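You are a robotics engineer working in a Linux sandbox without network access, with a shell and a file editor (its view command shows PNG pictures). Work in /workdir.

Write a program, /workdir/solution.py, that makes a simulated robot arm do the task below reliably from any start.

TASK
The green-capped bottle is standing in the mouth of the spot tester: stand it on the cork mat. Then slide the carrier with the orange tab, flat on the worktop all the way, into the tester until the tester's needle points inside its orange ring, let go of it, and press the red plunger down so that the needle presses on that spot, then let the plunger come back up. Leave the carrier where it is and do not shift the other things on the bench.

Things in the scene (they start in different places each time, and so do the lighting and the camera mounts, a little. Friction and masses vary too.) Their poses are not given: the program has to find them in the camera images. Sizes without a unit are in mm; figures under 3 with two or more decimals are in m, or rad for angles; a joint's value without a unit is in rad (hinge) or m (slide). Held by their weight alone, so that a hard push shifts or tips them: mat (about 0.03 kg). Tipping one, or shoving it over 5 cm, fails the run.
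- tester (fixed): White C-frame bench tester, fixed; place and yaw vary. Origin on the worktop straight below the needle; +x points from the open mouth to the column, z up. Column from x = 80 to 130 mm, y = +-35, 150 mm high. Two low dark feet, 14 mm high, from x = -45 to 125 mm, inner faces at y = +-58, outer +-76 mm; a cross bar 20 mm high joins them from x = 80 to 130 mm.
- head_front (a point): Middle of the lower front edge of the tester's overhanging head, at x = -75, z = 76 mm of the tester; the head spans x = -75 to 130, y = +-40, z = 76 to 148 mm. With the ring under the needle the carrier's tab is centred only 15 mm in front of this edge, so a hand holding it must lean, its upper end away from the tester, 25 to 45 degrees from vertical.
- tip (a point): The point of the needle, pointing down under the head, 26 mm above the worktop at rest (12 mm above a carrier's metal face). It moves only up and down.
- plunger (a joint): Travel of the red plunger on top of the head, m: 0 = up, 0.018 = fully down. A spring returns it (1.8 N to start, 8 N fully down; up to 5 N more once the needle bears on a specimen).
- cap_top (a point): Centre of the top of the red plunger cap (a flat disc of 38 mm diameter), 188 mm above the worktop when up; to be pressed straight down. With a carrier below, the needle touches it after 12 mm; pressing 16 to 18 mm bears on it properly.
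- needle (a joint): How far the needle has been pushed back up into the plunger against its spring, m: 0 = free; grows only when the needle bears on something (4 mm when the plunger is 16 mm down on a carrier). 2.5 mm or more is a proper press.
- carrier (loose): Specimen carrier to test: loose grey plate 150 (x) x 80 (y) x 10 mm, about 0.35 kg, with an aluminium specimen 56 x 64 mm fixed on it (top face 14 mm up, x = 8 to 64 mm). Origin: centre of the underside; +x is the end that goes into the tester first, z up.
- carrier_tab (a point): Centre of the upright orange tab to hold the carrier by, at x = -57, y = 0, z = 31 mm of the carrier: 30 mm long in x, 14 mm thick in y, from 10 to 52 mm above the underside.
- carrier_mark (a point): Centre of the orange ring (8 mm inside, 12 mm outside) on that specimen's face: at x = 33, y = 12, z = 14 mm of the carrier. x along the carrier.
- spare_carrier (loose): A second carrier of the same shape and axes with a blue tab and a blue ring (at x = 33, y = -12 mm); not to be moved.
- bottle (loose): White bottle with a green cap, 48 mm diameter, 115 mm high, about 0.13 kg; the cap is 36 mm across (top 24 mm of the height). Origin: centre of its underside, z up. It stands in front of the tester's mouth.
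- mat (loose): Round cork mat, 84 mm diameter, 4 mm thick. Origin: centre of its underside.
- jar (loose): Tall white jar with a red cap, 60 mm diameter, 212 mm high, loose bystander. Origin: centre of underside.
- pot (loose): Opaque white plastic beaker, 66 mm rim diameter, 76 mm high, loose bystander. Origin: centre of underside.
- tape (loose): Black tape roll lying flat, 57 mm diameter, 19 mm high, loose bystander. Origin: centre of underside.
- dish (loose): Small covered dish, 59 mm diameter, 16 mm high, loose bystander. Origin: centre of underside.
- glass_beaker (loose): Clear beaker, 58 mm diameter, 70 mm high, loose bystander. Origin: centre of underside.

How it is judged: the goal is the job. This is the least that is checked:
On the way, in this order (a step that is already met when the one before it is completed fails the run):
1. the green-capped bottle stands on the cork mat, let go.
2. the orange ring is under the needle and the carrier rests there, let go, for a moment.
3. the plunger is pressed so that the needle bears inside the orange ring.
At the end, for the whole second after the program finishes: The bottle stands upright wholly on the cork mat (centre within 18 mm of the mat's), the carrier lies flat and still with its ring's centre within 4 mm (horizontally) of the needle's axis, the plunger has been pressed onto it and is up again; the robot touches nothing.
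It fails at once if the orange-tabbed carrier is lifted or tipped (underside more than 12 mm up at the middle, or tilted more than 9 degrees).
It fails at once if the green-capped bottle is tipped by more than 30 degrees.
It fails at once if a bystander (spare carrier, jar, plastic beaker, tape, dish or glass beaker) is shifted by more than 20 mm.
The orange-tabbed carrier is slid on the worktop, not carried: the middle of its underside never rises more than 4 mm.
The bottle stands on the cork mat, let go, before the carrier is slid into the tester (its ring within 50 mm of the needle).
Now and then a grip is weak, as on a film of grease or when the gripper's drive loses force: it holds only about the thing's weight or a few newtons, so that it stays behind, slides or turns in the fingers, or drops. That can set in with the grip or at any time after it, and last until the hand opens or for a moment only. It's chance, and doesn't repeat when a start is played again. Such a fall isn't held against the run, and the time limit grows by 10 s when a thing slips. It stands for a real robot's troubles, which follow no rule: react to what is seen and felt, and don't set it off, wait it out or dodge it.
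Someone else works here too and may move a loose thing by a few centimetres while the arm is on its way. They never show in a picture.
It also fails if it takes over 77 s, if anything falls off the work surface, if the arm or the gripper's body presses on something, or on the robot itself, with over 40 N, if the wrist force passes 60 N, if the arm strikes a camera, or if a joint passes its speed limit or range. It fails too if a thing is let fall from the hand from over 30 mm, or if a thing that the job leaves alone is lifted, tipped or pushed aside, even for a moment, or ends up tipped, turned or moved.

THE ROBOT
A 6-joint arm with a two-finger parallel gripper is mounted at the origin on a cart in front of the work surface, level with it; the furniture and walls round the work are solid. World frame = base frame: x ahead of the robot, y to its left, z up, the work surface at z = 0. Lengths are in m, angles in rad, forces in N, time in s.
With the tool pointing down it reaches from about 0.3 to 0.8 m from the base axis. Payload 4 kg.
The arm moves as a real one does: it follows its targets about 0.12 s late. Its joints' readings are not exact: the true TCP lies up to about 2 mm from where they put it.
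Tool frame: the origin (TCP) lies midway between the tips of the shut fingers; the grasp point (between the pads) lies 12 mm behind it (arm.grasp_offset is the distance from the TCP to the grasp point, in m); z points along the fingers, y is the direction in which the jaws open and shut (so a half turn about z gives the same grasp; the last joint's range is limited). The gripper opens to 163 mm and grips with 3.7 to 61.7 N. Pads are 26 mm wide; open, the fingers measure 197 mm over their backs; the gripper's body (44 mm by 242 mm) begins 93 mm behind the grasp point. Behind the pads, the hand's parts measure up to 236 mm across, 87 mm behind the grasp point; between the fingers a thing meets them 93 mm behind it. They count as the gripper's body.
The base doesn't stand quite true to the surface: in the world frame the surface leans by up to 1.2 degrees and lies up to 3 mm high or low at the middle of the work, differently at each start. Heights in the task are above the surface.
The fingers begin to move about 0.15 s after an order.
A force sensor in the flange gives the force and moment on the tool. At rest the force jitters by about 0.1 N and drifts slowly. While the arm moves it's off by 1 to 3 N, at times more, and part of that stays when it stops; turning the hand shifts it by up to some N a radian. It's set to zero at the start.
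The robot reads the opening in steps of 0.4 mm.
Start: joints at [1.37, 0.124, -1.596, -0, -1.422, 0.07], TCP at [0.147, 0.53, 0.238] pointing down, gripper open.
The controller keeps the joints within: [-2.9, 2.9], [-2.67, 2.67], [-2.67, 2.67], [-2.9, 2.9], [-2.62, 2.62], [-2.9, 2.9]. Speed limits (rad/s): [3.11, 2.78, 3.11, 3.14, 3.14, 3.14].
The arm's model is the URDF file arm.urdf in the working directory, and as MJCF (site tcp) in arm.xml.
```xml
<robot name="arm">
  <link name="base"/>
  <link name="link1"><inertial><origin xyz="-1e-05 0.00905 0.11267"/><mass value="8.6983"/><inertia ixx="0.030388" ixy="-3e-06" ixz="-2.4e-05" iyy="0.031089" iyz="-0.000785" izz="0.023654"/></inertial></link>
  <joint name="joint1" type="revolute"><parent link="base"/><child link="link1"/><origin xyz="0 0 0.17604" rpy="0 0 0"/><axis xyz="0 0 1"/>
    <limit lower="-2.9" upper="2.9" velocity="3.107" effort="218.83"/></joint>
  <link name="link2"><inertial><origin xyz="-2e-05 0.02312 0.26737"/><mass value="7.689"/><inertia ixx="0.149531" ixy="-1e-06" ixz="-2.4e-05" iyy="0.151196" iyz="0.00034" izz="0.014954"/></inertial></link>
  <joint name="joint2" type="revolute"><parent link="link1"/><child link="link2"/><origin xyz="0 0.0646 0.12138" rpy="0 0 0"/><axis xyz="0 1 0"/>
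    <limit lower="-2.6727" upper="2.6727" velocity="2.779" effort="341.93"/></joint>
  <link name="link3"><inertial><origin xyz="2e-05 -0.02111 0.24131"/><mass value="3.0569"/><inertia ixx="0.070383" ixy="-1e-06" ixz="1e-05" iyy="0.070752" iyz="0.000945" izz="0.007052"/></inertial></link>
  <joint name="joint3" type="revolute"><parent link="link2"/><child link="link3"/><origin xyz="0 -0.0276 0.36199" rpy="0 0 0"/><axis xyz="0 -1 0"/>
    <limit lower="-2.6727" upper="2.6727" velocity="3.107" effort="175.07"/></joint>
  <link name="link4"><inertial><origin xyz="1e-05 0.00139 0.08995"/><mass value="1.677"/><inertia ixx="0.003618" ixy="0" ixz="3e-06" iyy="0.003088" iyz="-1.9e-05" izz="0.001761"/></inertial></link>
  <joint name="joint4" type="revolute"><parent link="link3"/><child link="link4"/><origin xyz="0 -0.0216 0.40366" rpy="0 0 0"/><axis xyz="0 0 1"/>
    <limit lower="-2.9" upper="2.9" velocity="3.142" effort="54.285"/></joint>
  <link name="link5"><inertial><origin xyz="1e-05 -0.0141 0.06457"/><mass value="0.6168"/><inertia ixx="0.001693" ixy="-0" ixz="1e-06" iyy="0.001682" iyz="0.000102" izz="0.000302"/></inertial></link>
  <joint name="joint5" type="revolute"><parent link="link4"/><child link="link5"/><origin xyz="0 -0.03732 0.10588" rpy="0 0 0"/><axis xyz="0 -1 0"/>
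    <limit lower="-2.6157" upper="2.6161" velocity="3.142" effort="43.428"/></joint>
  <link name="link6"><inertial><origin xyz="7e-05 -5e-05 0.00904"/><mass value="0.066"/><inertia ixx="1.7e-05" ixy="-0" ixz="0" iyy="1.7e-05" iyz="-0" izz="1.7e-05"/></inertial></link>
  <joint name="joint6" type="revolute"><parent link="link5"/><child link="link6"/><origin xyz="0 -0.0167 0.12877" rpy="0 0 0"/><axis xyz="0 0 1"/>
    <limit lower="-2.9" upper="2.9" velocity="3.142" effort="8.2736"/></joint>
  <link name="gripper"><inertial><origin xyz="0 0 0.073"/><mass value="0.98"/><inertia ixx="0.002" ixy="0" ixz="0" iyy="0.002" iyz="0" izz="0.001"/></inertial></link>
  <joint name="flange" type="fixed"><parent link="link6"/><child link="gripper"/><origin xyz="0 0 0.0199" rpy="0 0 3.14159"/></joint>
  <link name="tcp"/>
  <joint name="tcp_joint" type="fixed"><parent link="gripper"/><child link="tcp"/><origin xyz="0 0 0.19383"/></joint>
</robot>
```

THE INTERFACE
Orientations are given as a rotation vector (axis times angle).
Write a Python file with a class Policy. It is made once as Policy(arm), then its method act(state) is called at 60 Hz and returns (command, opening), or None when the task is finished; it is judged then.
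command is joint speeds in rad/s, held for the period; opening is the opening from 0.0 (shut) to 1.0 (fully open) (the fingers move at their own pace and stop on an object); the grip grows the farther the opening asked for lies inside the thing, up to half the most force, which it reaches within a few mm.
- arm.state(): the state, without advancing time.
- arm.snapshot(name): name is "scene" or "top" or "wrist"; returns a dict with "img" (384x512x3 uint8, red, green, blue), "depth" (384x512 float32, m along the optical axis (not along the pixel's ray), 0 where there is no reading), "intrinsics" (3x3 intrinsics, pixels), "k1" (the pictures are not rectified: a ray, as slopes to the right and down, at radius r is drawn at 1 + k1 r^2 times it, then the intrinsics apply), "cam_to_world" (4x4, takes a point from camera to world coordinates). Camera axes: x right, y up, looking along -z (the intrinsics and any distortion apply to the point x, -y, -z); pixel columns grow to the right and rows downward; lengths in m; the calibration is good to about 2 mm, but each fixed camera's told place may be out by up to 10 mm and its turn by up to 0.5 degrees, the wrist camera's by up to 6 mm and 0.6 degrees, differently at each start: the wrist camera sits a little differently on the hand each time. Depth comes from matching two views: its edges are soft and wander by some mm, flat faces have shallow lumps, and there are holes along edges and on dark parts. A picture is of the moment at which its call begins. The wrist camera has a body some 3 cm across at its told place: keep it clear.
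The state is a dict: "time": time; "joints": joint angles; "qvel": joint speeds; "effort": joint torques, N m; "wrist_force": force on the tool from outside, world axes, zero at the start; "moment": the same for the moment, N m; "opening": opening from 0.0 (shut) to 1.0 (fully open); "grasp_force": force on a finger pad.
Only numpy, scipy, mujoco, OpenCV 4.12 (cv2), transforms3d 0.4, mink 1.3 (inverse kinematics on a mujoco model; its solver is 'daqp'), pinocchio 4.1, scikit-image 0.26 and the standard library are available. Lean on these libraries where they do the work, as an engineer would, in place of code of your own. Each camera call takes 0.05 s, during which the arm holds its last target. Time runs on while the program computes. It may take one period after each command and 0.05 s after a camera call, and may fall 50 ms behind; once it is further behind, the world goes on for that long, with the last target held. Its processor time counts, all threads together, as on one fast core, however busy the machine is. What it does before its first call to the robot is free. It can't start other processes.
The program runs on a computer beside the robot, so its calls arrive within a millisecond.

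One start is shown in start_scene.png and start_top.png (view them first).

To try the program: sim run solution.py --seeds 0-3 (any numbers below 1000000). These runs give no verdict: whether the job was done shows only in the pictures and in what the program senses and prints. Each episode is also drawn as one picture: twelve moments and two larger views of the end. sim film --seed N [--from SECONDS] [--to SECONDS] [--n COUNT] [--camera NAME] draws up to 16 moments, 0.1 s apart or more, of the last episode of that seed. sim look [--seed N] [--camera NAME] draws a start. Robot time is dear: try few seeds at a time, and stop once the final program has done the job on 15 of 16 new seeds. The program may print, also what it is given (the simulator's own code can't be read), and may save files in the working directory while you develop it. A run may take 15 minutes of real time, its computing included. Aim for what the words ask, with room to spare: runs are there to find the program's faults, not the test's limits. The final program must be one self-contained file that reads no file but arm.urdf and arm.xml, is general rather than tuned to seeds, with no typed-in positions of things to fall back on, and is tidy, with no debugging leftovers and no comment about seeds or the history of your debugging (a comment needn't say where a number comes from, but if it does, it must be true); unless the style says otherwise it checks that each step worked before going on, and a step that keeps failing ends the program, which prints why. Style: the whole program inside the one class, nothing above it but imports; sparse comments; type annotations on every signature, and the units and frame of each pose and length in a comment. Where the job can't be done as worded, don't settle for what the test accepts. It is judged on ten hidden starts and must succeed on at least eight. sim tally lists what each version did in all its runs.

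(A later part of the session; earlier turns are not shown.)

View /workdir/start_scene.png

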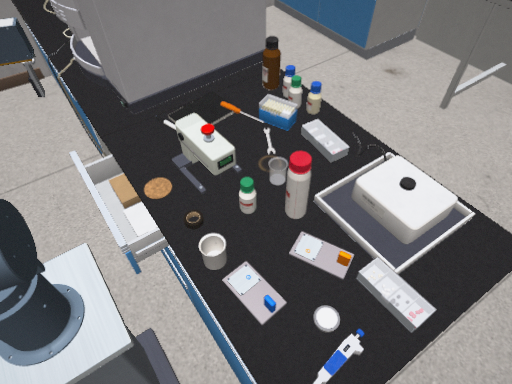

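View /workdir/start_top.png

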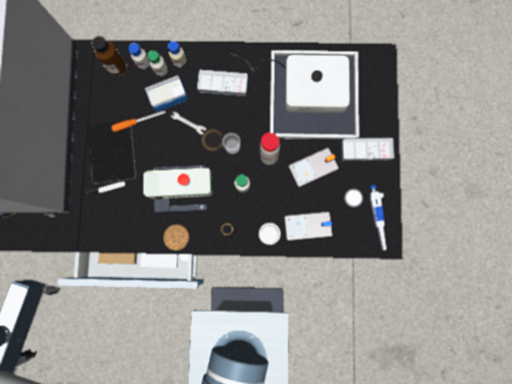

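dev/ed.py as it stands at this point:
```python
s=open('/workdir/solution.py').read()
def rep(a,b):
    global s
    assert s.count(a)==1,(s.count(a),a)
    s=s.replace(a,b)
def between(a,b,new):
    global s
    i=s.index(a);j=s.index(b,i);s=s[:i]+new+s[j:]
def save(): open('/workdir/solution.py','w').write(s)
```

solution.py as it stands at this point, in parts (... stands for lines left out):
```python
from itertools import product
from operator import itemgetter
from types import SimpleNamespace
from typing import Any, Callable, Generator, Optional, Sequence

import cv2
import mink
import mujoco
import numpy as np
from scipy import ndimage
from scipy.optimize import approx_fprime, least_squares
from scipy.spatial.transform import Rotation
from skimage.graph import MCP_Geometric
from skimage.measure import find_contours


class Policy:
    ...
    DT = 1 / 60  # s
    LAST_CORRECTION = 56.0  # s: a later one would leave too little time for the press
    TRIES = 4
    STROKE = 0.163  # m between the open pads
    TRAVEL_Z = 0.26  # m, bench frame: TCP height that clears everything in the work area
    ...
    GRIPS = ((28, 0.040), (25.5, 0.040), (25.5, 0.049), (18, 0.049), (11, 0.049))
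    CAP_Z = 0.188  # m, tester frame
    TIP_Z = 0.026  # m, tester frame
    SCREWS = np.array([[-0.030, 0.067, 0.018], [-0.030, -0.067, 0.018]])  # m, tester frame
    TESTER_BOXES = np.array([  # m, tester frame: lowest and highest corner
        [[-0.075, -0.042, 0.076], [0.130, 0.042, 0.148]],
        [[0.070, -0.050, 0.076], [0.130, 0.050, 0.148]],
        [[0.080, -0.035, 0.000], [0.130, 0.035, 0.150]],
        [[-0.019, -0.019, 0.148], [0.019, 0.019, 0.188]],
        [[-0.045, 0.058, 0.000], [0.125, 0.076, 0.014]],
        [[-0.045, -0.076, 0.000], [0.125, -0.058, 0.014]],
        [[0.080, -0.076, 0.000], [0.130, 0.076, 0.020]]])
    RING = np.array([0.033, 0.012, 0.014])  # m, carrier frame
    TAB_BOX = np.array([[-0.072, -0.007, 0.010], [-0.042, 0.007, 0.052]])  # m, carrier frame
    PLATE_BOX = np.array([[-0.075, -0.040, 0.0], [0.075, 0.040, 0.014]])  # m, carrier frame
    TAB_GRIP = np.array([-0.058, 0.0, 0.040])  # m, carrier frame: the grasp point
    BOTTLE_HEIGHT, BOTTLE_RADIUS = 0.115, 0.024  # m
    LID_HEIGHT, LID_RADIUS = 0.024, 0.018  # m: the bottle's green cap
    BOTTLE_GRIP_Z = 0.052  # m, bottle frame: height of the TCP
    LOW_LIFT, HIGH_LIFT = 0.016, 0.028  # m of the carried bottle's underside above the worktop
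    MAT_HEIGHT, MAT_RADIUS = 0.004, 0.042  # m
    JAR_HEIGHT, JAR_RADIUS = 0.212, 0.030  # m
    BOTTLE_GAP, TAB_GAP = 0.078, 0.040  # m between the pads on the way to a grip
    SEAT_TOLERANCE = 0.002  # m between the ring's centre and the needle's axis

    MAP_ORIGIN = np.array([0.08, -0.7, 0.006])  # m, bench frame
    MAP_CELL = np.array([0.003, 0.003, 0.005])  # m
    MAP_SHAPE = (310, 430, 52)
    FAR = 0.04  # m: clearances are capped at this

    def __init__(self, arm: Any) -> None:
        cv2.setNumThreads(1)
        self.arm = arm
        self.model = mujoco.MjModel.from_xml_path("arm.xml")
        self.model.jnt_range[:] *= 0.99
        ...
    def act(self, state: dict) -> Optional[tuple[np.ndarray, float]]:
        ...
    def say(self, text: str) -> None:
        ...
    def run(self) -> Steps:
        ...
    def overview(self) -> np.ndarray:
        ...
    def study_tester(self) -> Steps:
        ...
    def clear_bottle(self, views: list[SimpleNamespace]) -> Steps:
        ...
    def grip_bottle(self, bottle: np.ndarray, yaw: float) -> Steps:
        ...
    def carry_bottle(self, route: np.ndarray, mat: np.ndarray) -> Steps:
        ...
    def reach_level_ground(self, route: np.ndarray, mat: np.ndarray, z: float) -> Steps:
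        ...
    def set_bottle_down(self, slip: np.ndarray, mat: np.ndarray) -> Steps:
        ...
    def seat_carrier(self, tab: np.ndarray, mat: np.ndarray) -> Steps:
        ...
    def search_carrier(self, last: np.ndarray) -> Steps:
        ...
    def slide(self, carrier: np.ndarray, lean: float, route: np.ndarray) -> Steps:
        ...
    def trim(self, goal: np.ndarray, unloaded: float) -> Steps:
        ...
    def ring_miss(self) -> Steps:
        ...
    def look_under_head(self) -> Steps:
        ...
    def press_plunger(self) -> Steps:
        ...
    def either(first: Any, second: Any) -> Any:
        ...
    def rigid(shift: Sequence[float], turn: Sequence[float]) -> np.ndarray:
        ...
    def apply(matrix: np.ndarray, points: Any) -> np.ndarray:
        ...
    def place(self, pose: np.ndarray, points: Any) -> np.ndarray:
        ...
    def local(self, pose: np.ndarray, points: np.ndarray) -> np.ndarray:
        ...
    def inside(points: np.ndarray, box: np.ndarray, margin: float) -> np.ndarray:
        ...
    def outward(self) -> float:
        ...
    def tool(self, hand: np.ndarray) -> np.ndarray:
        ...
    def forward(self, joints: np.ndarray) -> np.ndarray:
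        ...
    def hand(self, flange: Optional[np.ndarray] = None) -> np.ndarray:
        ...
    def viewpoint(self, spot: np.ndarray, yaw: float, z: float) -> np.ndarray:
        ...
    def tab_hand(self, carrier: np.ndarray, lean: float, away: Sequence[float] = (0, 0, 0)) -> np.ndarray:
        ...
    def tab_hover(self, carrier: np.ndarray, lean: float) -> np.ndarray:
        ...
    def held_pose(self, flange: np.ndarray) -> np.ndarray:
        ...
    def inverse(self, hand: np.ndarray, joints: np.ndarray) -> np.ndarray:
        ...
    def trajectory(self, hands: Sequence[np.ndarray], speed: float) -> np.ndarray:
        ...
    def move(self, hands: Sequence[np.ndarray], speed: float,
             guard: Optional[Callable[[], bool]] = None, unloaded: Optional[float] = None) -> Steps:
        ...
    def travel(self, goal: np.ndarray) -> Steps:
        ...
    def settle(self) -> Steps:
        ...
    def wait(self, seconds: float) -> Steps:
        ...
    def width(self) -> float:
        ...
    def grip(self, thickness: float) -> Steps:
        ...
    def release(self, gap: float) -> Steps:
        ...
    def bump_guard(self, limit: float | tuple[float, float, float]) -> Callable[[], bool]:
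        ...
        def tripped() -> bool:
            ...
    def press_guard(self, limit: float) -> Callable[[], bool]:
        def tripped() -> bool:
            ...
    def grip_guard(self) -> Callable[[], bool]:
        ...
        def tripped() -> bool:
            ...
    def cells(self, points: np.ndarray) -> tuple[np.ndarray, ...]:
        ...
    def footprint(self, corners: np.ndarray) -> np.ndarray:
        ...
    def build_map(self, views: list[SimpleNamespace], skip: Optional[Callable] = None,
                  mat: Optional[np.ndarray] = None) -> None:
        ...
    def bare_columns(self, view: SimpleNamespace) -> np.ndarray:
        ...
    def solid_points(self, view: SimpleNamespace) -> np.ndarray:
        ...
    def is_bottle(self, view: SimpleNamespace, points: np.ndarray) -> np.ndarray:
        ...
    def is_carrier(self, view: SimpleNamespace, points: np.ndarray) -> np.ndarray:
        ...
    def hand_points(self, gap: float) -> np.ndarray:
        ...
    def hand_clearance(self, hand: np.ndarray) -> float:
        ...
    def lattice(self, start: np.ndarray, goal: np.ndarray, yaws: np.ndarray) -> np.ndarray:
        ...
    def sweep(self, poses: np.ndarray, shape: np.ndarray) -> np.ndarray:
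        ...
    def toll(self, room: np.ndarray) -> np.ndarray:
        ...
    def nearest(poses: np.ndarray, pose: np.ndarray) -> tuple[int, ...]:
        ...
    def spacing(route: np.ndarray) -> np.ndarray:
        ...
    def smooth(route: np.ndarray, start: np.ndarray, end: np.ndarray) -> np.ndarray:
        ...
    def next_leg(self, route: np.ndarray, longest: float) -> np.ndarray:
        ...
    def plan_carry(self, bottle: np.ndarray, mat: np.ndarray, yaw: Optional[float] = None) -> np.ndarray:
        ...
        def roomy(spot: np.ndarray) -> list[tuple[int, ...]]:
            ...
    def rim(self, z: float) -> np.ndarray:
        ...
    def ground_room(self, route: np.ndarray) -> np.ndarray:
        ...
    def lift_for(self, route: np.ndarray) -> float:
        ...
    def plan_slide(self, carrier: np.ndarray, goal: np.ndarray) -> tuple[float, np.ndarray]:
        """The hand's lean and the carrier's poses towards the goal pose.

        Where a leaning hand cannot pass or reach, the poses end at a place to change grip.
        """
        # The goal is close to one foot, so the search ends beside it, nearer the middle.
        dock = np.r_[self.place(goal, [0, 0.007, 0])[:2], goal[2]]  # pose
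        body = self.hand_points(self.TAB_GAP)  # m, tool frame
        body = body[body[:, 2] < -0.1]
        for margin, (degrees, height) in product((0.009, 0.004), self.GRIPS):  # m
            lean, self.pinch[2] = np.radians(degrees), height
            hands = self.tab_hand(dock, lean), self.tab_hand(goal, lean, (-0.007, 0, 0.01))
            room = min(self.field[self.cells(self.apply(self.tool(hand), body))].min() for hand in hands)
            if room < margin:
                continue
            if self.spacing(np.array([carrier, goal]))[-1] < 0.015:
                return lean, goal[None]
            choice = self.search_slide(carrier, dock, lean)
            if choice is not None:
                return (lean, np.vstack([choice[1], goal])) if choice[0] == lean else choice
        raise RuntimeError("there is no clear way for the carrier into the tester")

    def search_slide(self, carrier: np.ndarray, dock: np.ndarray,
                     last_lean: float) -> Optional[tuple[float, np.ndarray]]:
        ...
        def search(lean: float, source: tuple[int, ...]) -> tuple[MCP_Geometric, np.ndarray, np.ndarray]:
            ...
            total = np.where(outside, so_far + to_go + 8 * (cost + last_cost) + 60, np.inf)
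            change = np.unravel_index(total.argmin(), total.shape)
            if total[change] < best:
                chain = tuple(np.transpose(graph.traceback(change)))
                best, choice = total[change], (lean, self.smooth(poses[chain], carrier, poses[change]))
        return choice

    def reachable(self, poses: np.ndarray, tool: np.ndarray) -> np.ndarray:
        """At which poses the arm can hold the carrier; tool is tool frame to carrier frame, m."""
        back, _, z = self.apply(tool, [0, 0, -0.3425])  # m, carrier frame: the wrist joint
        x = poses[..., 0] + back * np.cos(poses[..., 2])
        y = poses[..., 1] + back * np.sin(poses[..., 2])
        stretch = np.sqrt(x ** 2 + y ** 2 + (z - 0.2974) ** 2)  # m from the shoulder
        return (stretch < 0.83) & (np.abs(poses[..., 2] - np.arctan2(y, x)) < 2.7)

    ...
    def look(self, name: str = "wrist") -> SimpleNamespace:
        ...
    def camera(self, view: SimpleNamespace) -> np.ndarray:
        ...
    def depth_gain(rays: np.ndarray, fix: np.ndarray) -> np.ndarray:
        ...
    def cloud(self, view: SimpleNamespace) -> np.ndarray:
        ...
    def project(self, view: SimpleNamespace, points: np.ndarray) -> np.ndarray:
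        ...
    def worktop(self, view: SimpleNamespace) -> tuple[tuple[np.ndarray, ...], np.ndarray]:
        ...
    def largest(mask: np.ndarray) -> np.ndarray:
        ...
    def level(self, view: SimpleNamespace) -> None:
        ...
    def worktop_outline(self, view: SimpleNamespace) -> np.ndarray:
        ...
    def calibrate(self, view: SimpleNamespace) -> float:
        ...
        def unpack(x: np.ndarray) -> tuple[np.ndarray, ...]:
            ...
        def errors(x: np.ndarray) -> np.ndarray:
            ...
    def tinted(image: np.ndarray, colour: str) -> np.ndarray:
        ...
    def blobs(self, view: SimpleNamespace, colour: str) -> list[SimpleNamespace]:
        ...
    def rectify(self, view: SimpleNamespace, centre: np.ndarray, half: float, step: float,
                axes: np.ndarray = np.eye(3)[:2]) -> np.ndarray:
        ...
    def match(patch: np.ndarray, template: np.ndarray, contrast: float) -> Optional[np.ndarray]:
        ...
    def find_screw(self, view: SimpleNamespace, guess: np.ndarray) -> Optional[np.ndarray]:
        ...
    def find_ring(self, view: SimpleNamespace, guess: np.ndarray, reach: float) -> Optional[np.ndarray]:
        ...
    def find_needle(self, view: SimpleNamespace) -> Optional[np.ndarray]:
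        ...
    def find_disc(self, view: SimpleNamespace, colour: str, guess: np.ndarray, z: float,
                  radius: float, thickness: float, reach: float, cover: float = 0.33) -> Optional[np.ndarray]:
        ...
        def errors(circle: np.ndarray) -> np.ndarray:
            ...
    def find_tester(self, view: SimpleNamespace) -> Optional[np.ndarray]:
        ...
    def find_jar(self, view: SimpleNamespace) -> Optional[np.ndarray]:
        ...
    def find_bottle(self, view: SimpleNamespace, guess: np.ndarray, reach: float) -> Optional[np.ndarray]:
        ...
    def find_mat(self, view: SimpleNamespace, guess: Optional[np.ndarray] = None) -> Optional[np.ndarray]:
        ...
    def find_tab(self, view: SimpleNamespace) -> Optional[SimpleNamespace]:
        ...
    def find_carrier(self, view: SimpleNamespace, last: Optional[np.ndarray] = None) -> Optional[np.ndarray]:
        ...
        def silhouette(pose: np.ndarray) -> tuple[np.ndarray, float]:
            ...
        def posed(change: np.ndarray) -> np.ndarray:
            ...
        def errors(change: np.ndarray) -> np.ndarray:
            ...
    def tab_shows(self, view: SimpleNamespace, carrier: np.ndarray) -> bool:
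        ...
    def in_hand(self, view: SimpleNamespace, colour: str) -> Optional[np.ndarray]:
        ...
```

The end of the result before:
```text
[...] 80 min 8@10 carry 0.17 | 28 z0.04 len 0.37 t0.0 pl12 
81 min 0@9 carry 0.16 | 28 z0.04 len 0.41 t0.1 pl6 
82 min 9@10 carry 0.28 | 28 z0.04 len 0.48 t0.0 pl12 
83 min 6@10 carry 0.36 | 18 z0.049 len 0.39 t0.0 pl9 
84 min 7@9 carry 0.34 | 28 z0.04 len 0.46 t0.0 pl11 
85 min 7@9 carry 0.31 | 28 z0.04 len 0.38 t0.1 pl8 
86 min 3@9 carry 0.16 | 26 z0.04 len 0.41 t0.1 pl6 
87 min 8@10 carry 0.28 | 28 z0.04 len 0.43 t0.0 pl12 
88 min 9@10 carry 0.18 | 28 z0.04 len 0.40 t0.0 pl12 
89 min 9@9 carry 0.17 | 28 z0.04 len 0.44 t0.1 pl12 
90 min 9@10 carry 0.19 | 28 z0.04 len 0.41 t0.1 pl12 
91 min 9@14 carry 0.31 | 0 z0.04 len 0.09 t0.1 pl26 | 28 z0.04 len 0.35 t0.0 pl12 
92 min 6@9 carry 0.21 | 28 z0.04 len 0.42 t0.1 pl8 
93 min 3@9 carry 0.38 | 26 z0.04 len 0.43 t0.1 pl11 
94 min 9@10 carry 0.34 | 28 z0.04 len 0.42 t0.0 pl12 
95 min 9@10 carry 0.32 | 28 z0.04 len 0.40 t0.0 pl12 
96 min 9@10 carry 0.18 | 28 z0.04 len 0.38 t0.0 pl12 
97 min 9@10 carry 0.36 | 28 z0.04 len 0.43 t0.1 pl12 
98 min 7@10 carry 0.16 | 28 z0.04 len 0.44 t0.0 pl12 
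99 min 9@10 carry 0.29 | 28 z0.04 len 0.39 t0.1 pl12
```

```bash
cd /workdir; cat > dev/e6.py <<'E'
from ed import *
between("        body = self.hand_points(self.TAB_GAP)  # m","    def reachable",'''        close = self.spacing(np.array([carrier, goal]))[-1] < 0.015
        options = []
        for degrees, self.pinch[2] in self.GRIPS:
            lean = np.radians(degrees)
            room = self.field[self.cells(self.place(goal, self.entry_points(lean)))].min()  # m
            if room <= max([0.004, *(option.room for option in options)]):
                continue
            direct = SimpleNamespace(room=room, lean=lean, route=np.zeros((0, 3)), last=True)
            for option in [direct] if close else self.search_slide(carrier, dock, lean):
                option.room, option.height = min(option.room, room, self.AMPLE), self.pinch[2]
                options.append(option)
                if option.room == self.AMPLE:
                    break
            if options and options[-1].room == self.AMPLE:
                break
        if not options:
            raise RuntimeError("there is no clear way for the carrier into the tester")
        best = max(options, key=attrgetter("room"))
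        self.pinch[2], route = best.height, best.route
        if len(route) > 2:
            route = self.relax(route, np.vstack([self.plate_points(), self.holding_points(best.lean)]))
        return best.lean, np.vstack([route, goal]) if best.last else route

    def plate_points(self) -> np.ndarray:
        """Points on the edge of the carrier's plate and across its middle; m, carrier frame."""
        x, y = (np.linspace(*self.PLATE_BOX[:, i], count) for i, count in enumerate((17, 9)))
        return np.array([*product(x, y[[0, -1]], [0]), *product(x[[0, 8, -1]], y, [0])])

    def holding_points(self, lean: float) -> np.ndarray:
        """Points on a hand that holds the tab; m, carrier frame."""
        return self.apply(self.tool(self.tab_hand(np.zeros(3), lean)), self.hand_points(self.TAB_GAP))

    def entry_points(self, lean: float) -> np.ndarray:
        """Points that the hand's body passes on its way to and from the tab; m, carrier frame."""
        body = self.holding_points(lean)[self.hand_points(self.TAB_GAP)[:, 2] < -0.1]
        way = (self.tab_hover(np.zeros(3), lean) - self.tab_hand(np.zeros(3), lean))[:3]
        return np.vstack([body + share * way for share in (0, 0.35, 0.7)])

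    def search_slide(self, carrier: np.ndarray, dock: np.ndarray, last_lean: float) -> Iterator[SimpleNamespace]:
        """Ways from pose carrier to pose dock: the hand's least room (m), the first grip's lean and poses."""
        step = np.radians(5)
        turn = round((carrier[2] - dock[2]) / step)
        poses = self.lattice(carrier, dock, dock[2] + step * np.arange(min(turn, 0) - 6, max(turn, 0) + 7))
        start, end = self.nearest(poses, carrier), self.nearest(poses, dock)
        plate = self.sweep(poses, self.plate_points())
        around = tuple(slice(i - 1, i + 2) for i in start)
        plate[around] = np.maximum(plate[around], 0.0045)  # it may start almost touching a neighbour

        def search(lean: float, source: tuple[int, ...]) -> tuple[MCP_Geometric, np.ndarray, np.ndarray]:
            room = self.sweep(poses, self.holding_points(lean))
            passable = (np.minimum(plate, room) > 0.004) & self.reachable(poses, lean)
            graph = MCP_Geometric(np.where(passable, self.toll(plate) + self.toll(room), np.inf), sampling=(1, 1, 2.5))
            return graph, graph.find_costs([source])[0], room

        def chain(graph: MCP_Geometric, node: tuple[int, ...]) -> tuple[np.ndarray, ...]:
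            return tuple(np.transpose(graph.traceback(node)))

        last, to_go, last_room = search(last_lean, end)
        if np.isfinite(to_go[start]):
            way = chain(last, start)
            yield SimpleNamespace(room=last_room[way].min(), lean=last_lean, last=True,
                                  route=self.smooth(poses[way][::-1], carrier, dock))
        between = (self.local(dock, poses)[..., 0] < -0.03) & (np.abs(poses - carrier)[..., :2].max(-1) > 0.04)
        last_entry = self.sweep(poses, self.entry_points(last_lean))
        for lean in (0.2, 0.0):
            first, so_far, first_room = search(lean, start)
            entry = np.min([last_entry, last_room, self.sweep(poses, self.entry_points(lean))], axis=0)
            total = np.where(between & (entry > 0.004), so_far + to_go + 20 * self.toll(entry), np.inf)
            change = np.unravel_index(total.argmin(), total.shape)
            if np.isfinite(total[change]):
                way = chain(first, change)
                yield SimpleNamespace(room=min(first_room[way].min(), entry[change], last_room[chain(last, change)].min()),
                                      lean=lean, last=False, route=self.smooth(poses[way], carrier, poses[change]))

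    def relax(self, route: np.ndarray, shape: np.ndarray) -> np.ndarray:
        """Eases the poses, ends fixed, into a smooth line that keeps the shape (m, its own frame) clear."""
        scale = np.array([1000, 1000, 120])  # poses to mm
        layers = np.broadcast_to(self.cells(shape)[2], (len(route) - 2, len(shape)))

        def crowding(inner: np.ndarray) -> np.ndarray:
            x, y, yaw = (inner / scale).T[..., None]
            spots = (x + 1j * y + np.exp(1j * yaw) * (shape[:, 0] + 1j * shape[:, 1])
                     - complex(*self.MAP_ORIGIN[:2])) / self.MAP_CELL[0]
            room = ndimage.map_coordinates(self.field, [spots.real, spots.imag, layers], order=1, mode="nearest")
            return (np.maximum(1 - room / 0.025, 0) ** 4).sum(1) * 60

        def energy(flat: np.ndarray) -> tuple[float, np.ndarray]:
            inner = flat.reshape(-1, 3)
            steps = np.diff(np.vstack([route[0] * scale, inner, route[-1] * scale]), axis=0)
            bends = np.diff(steps, axis=0)
            slope = np.transpose([crowding(inner + nudge) - crowding(inner - nudge) for nudge in np.eye(3) / 2])
            slope = slope + 2 * np.diff(np.pad(bends, ((1, 1), (0, 0))), 2, axis=0) - 0.3 * bends
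            return crowding(inner).sum() + (bends ** 2).sum() + 0.15 * (steps ** 2).sum(), slope.ravel()

        fit = minimize(energy, (route[1:-1] * scale).ravel(), jac=True, method="L-BFGS-B", options={"maxfun": 25})
        return np.vstack([route[0], fit.x.reshape(-1, 3) / scale, route[-1]])

''')
between("    def reachable","        x = poses[..., 0]",'''    def reachable(self, poses: np.ndarray, lean: float) -> np.ndarray:
        """At which poses the arm can hold the carrier with that lean."""
        tool = self.tool(self.tab_hand(np.zeros(3), lean))  # m, tool frame to carrier frame
        back, _, z = self.apply(tool, [0, 0, -0.3425])  # m, carrier frame: the wrist joint
''')
rep("import itemgetter","import attrgetter, itemgetter")
rep("Generator, Optional","Generator, Iterator, Optional")
rep("approx_fprime, least_squares","approx_fprime, least_squares, minimize")
rep("    FAR = 0.04","    AMPLE = 0.0105  # m: clearance at which no better way is looked for\n    FAR = 0.04")
save()
E
python dev/e6.py
for i in 0 1 2 3; do OMP_NUM_THREADS=1 python dev/fuzz.py $((i*40)) $((i*40+40)) > dev/f$i.txt 2>&1 & done; wait; cat dev/f?.txt | wc -l; cat dev/f?.txt | grep -E "min [0-6]@|FAIL|LOOP|pl[0-4] |\|.*\||rror"; cat dev/f?.txt | grep -oE "\| [0-9]+ z[0-9.]+ [^|]*$" | cut -d' ' -f2,3 | sort | uniq -c
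```

```text
160
0 min 7@14 carry 0.28 | 11 z0.049 len 0.37 t0.6 pl12 | 18 z0.049 len 0.04 t0.2 pl11 
4 min 7@9 carry 0.36 | 0 z0.049 len 0.38 t0.6 pl9 | 18 z0.049 len 0.05 t0.2 pl12 
10 min 7@14 carry 0.36 | 11 z0.049 len 0.33 t0.5 pl9 | 18 z0.049 len 0.04 t0.2 pl12 
13 min 4@12 carry 0.38 | 11 z0.04 len 0.42 t0.4 pl11 | 28 z0.04 len 0.04 t0.0 pl10 
14 min 4@9 carry 0.31 | 26 z0.04 len 0.41 t0.3 pl10 
16 min 6@9 carry 0.31 | 28 z0.04 len 0.40 t0.2 pl10 
17 min 9@14 carry 0.36 | 11 z0.04 len 0.08 t0.1 pl32 | 28 z0.04 len 0.29 t0.1 pl12 
21 min 3@9 carry 0.20 | 18 z0.049 len 0.44 t0.6 pl7 
22 min 7@14 carry 0.24 | 0 z0.049 len 0.38 t0.7 pl12 | 18 z0.049 len 0.05 t0.3 pl7 
24 min 6@9 carry 0.36 | 26 z0.04 len 0.42 t0.3 pl12 
25 min 6@14 carry 0.34 | 0 z0.049 len 0.36 t0.4 pl13 | 11 z0.049 len 0.06 t0.1 pl12 
27 min 7@10 carry 0.28 | 18 z0.049 len 0.43 t0.4 pl3 
30 min 7@9 carry 0.23 | 11 z0.04 len 0.39 t0.4 pl11 | 26 z0.04 len 0.04 t0.1 pl9 
33 min 4@9 carry 0.34 | 28 z0.04 len 0.41 t0.2 pl12 
34 min 6@12 carry 0.21 | 11 z0.04 len 0.38 t0.4 pl11 | 28 z0.04 len 0.04 t0.0 pl9 
37 min 3@9 carry 0.27 | 28 z0.04 len 0.41 t0.2 pl12 
39 min 4@9 carry 0.23 | 28 z0.04 len 0.39 t0.2 pl11 
40 min 7@9 carry 0.16 | 11 z0.04 len 0.40 t0.4 pl10 | 26 z0.04 len 0.04 t0.1 pl12 
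42 min 8@9 carry 0.39 | 11 z0.04 len 0.38 t0.2 pl10 | 28 z0.04 len 0.04 t0.0 pl7 
43 min 4@9 carry 0.23 | 18 z0.049 len 0.38 t0.7 pl9 
44 min 6@14 carry 0.35 | 11 z0.049 len 0.36 t0.6 pl12 | 18 z0.049 len 0.04 t0.2 pl12 
53 min 6@12 carry 0.19 | 11 z0.04 len 0.40 t0.4 pl12 | 28 z0.04 len 0.04 t0.0 pl9 
54 min 5@12 carry 0.19 | 11 z0.04 len 0.38 t0.4 pl10 | 28 z0.04 len 0.04 t0.0 pl6 
57 min 3@9 carry 0.39 | 28 z0.04 len 0.41 t0.2 pl10 
62 min 6@10 carry 0.15 | 18 z0.049 len 0.41 t0.2 pl12 
65 min 4@9 carry 0.27 | 26 z0.04 len 0.41 t0.3 pl9 
71 min 4@13 carry 0.17 | 11 z0.04 len 0.10 t0.1 pl26 | 28 z0.04 len 0.31 t0.1 pl9 
72 min 6@10 carry 0.20 | 11 z0.049 len 0.36 t0.4 pl11 
74 min 0@9 carry 0.17 | 26 z0.04 len 0.40 t0.3 pl9 
75 min 6@10 carry 0.19 | 18 z0.049 len 0.37 t0.2 pl12 
79 min 7@2 carry 0.42 | 0 z0.049 len 0.38 t0.5 pl10 | 18 z0.049 len 0.05 t0.2 pl12 
81 min 9@14 carry 0.16 | 0 z0.049 len 0.36 t0.8 pl13 | 18 z0.049 len 0.05 t0.3 pl11 
83 min 6@10 carry 0.36 | 18 z0.049 len 0.39 t0.6 pl9 
84 min 6@9 carry 0.34 | 28 z0.04 len 0.43 t0.2 pl12 
86 min 6@10 carry 0.16 | 11 z0.049 len 0.40 t0.6 pl11 
91 min 9@14 carry 0.31 | 11 z0.04 len 0.09 t0.1 pl26 | 28 z0.04 len 0.35 t0.2 pl12 
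93 min 4@9 carry 0.38 | 26 z0.04 len 0.43 t0.4 pl10 
101 min 8@9 carry 0.40 | 0 z0.049 len 0.39 t0.6 pl11 | 18 z0.049 len 0.05 t0.3 pl11 
105 min 6@10 carry 0.15 | 18 z0.049 len 0.44 t0.3 pl12 
111 min 6@10 carry 0.16 | 26 z0.049 len 0.39 t0.2 pl12 
114 min 6@10 carry 0.18 | 11 z0.049 len 0.37 t0.3 pl12 
115 min 6@10 carry 0.14 | 18 z0.049 len 0.38 t0.4 pl12 
119 min 9@14 carry 0.35 | 11 z0.04 len 0.36 t0.2 pl13 | 28 z0.04 len 0.06 t0.0 pl12 
120 min 6@9 carry 0.21 | 28 z0.04 len 0.38 t0.2 pl12 
123 min 6@10 carry 0.35 | 11 z0.049 len 0.39 t0.2 pl12 
124 min 8@14 carry 0.32 | 11 z0.04 len 0.41 t0.2 pl12 | 28 z0.04 len 0.04 t0.0 pl12 
127 min 9@14 carry 0.33 | 11 z0.04 len 0.14 t0.2 pl16 | 28 z0.04 len 0.26 t0.1 pl12 
135 min 6@10 carry 0.13 | 26 z0.049 len 0.39 t0.2 pl12 
136 min 6@14 carry 0.23 | 0 z0.049 len 0.39 t0.6 pl10 | 11 z0.049 len 0.05 t0.2 pl11 
140 min 9@14 carry 0.33 | 11 z0.04 len 0.16 t0.2 pl16 | 28 z0.04 len 0.26 t0.1 pl12 
147 min 6@10 carry 0.15 | 18 z0.049 len 0.39 t0.2 pl12 
149 min 4@9 carry 0.30 | 18 z0.049 len 0.40 t0.6 pl9 
150 min 7@14 carry 0.16 | 11 z0.04 len 0.45 t0.5 pl12 | 26 z0.04 len 0.05 t0.1 pl12 
156 min 4@14 carry 0.22 | 0 z0.049 len 0.36 t0.6 pl10 | 11 z0.049 len 0.06 t0.2 pl12 
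159 min 6@10 carry 0.19 | 26 z0.049 len 0.38 t0.3 pl12 
      7 11 z0.049
     36 18 z0.049
     15 26 z0.04
      4 26 z0.049
     98 28 z0.04
```

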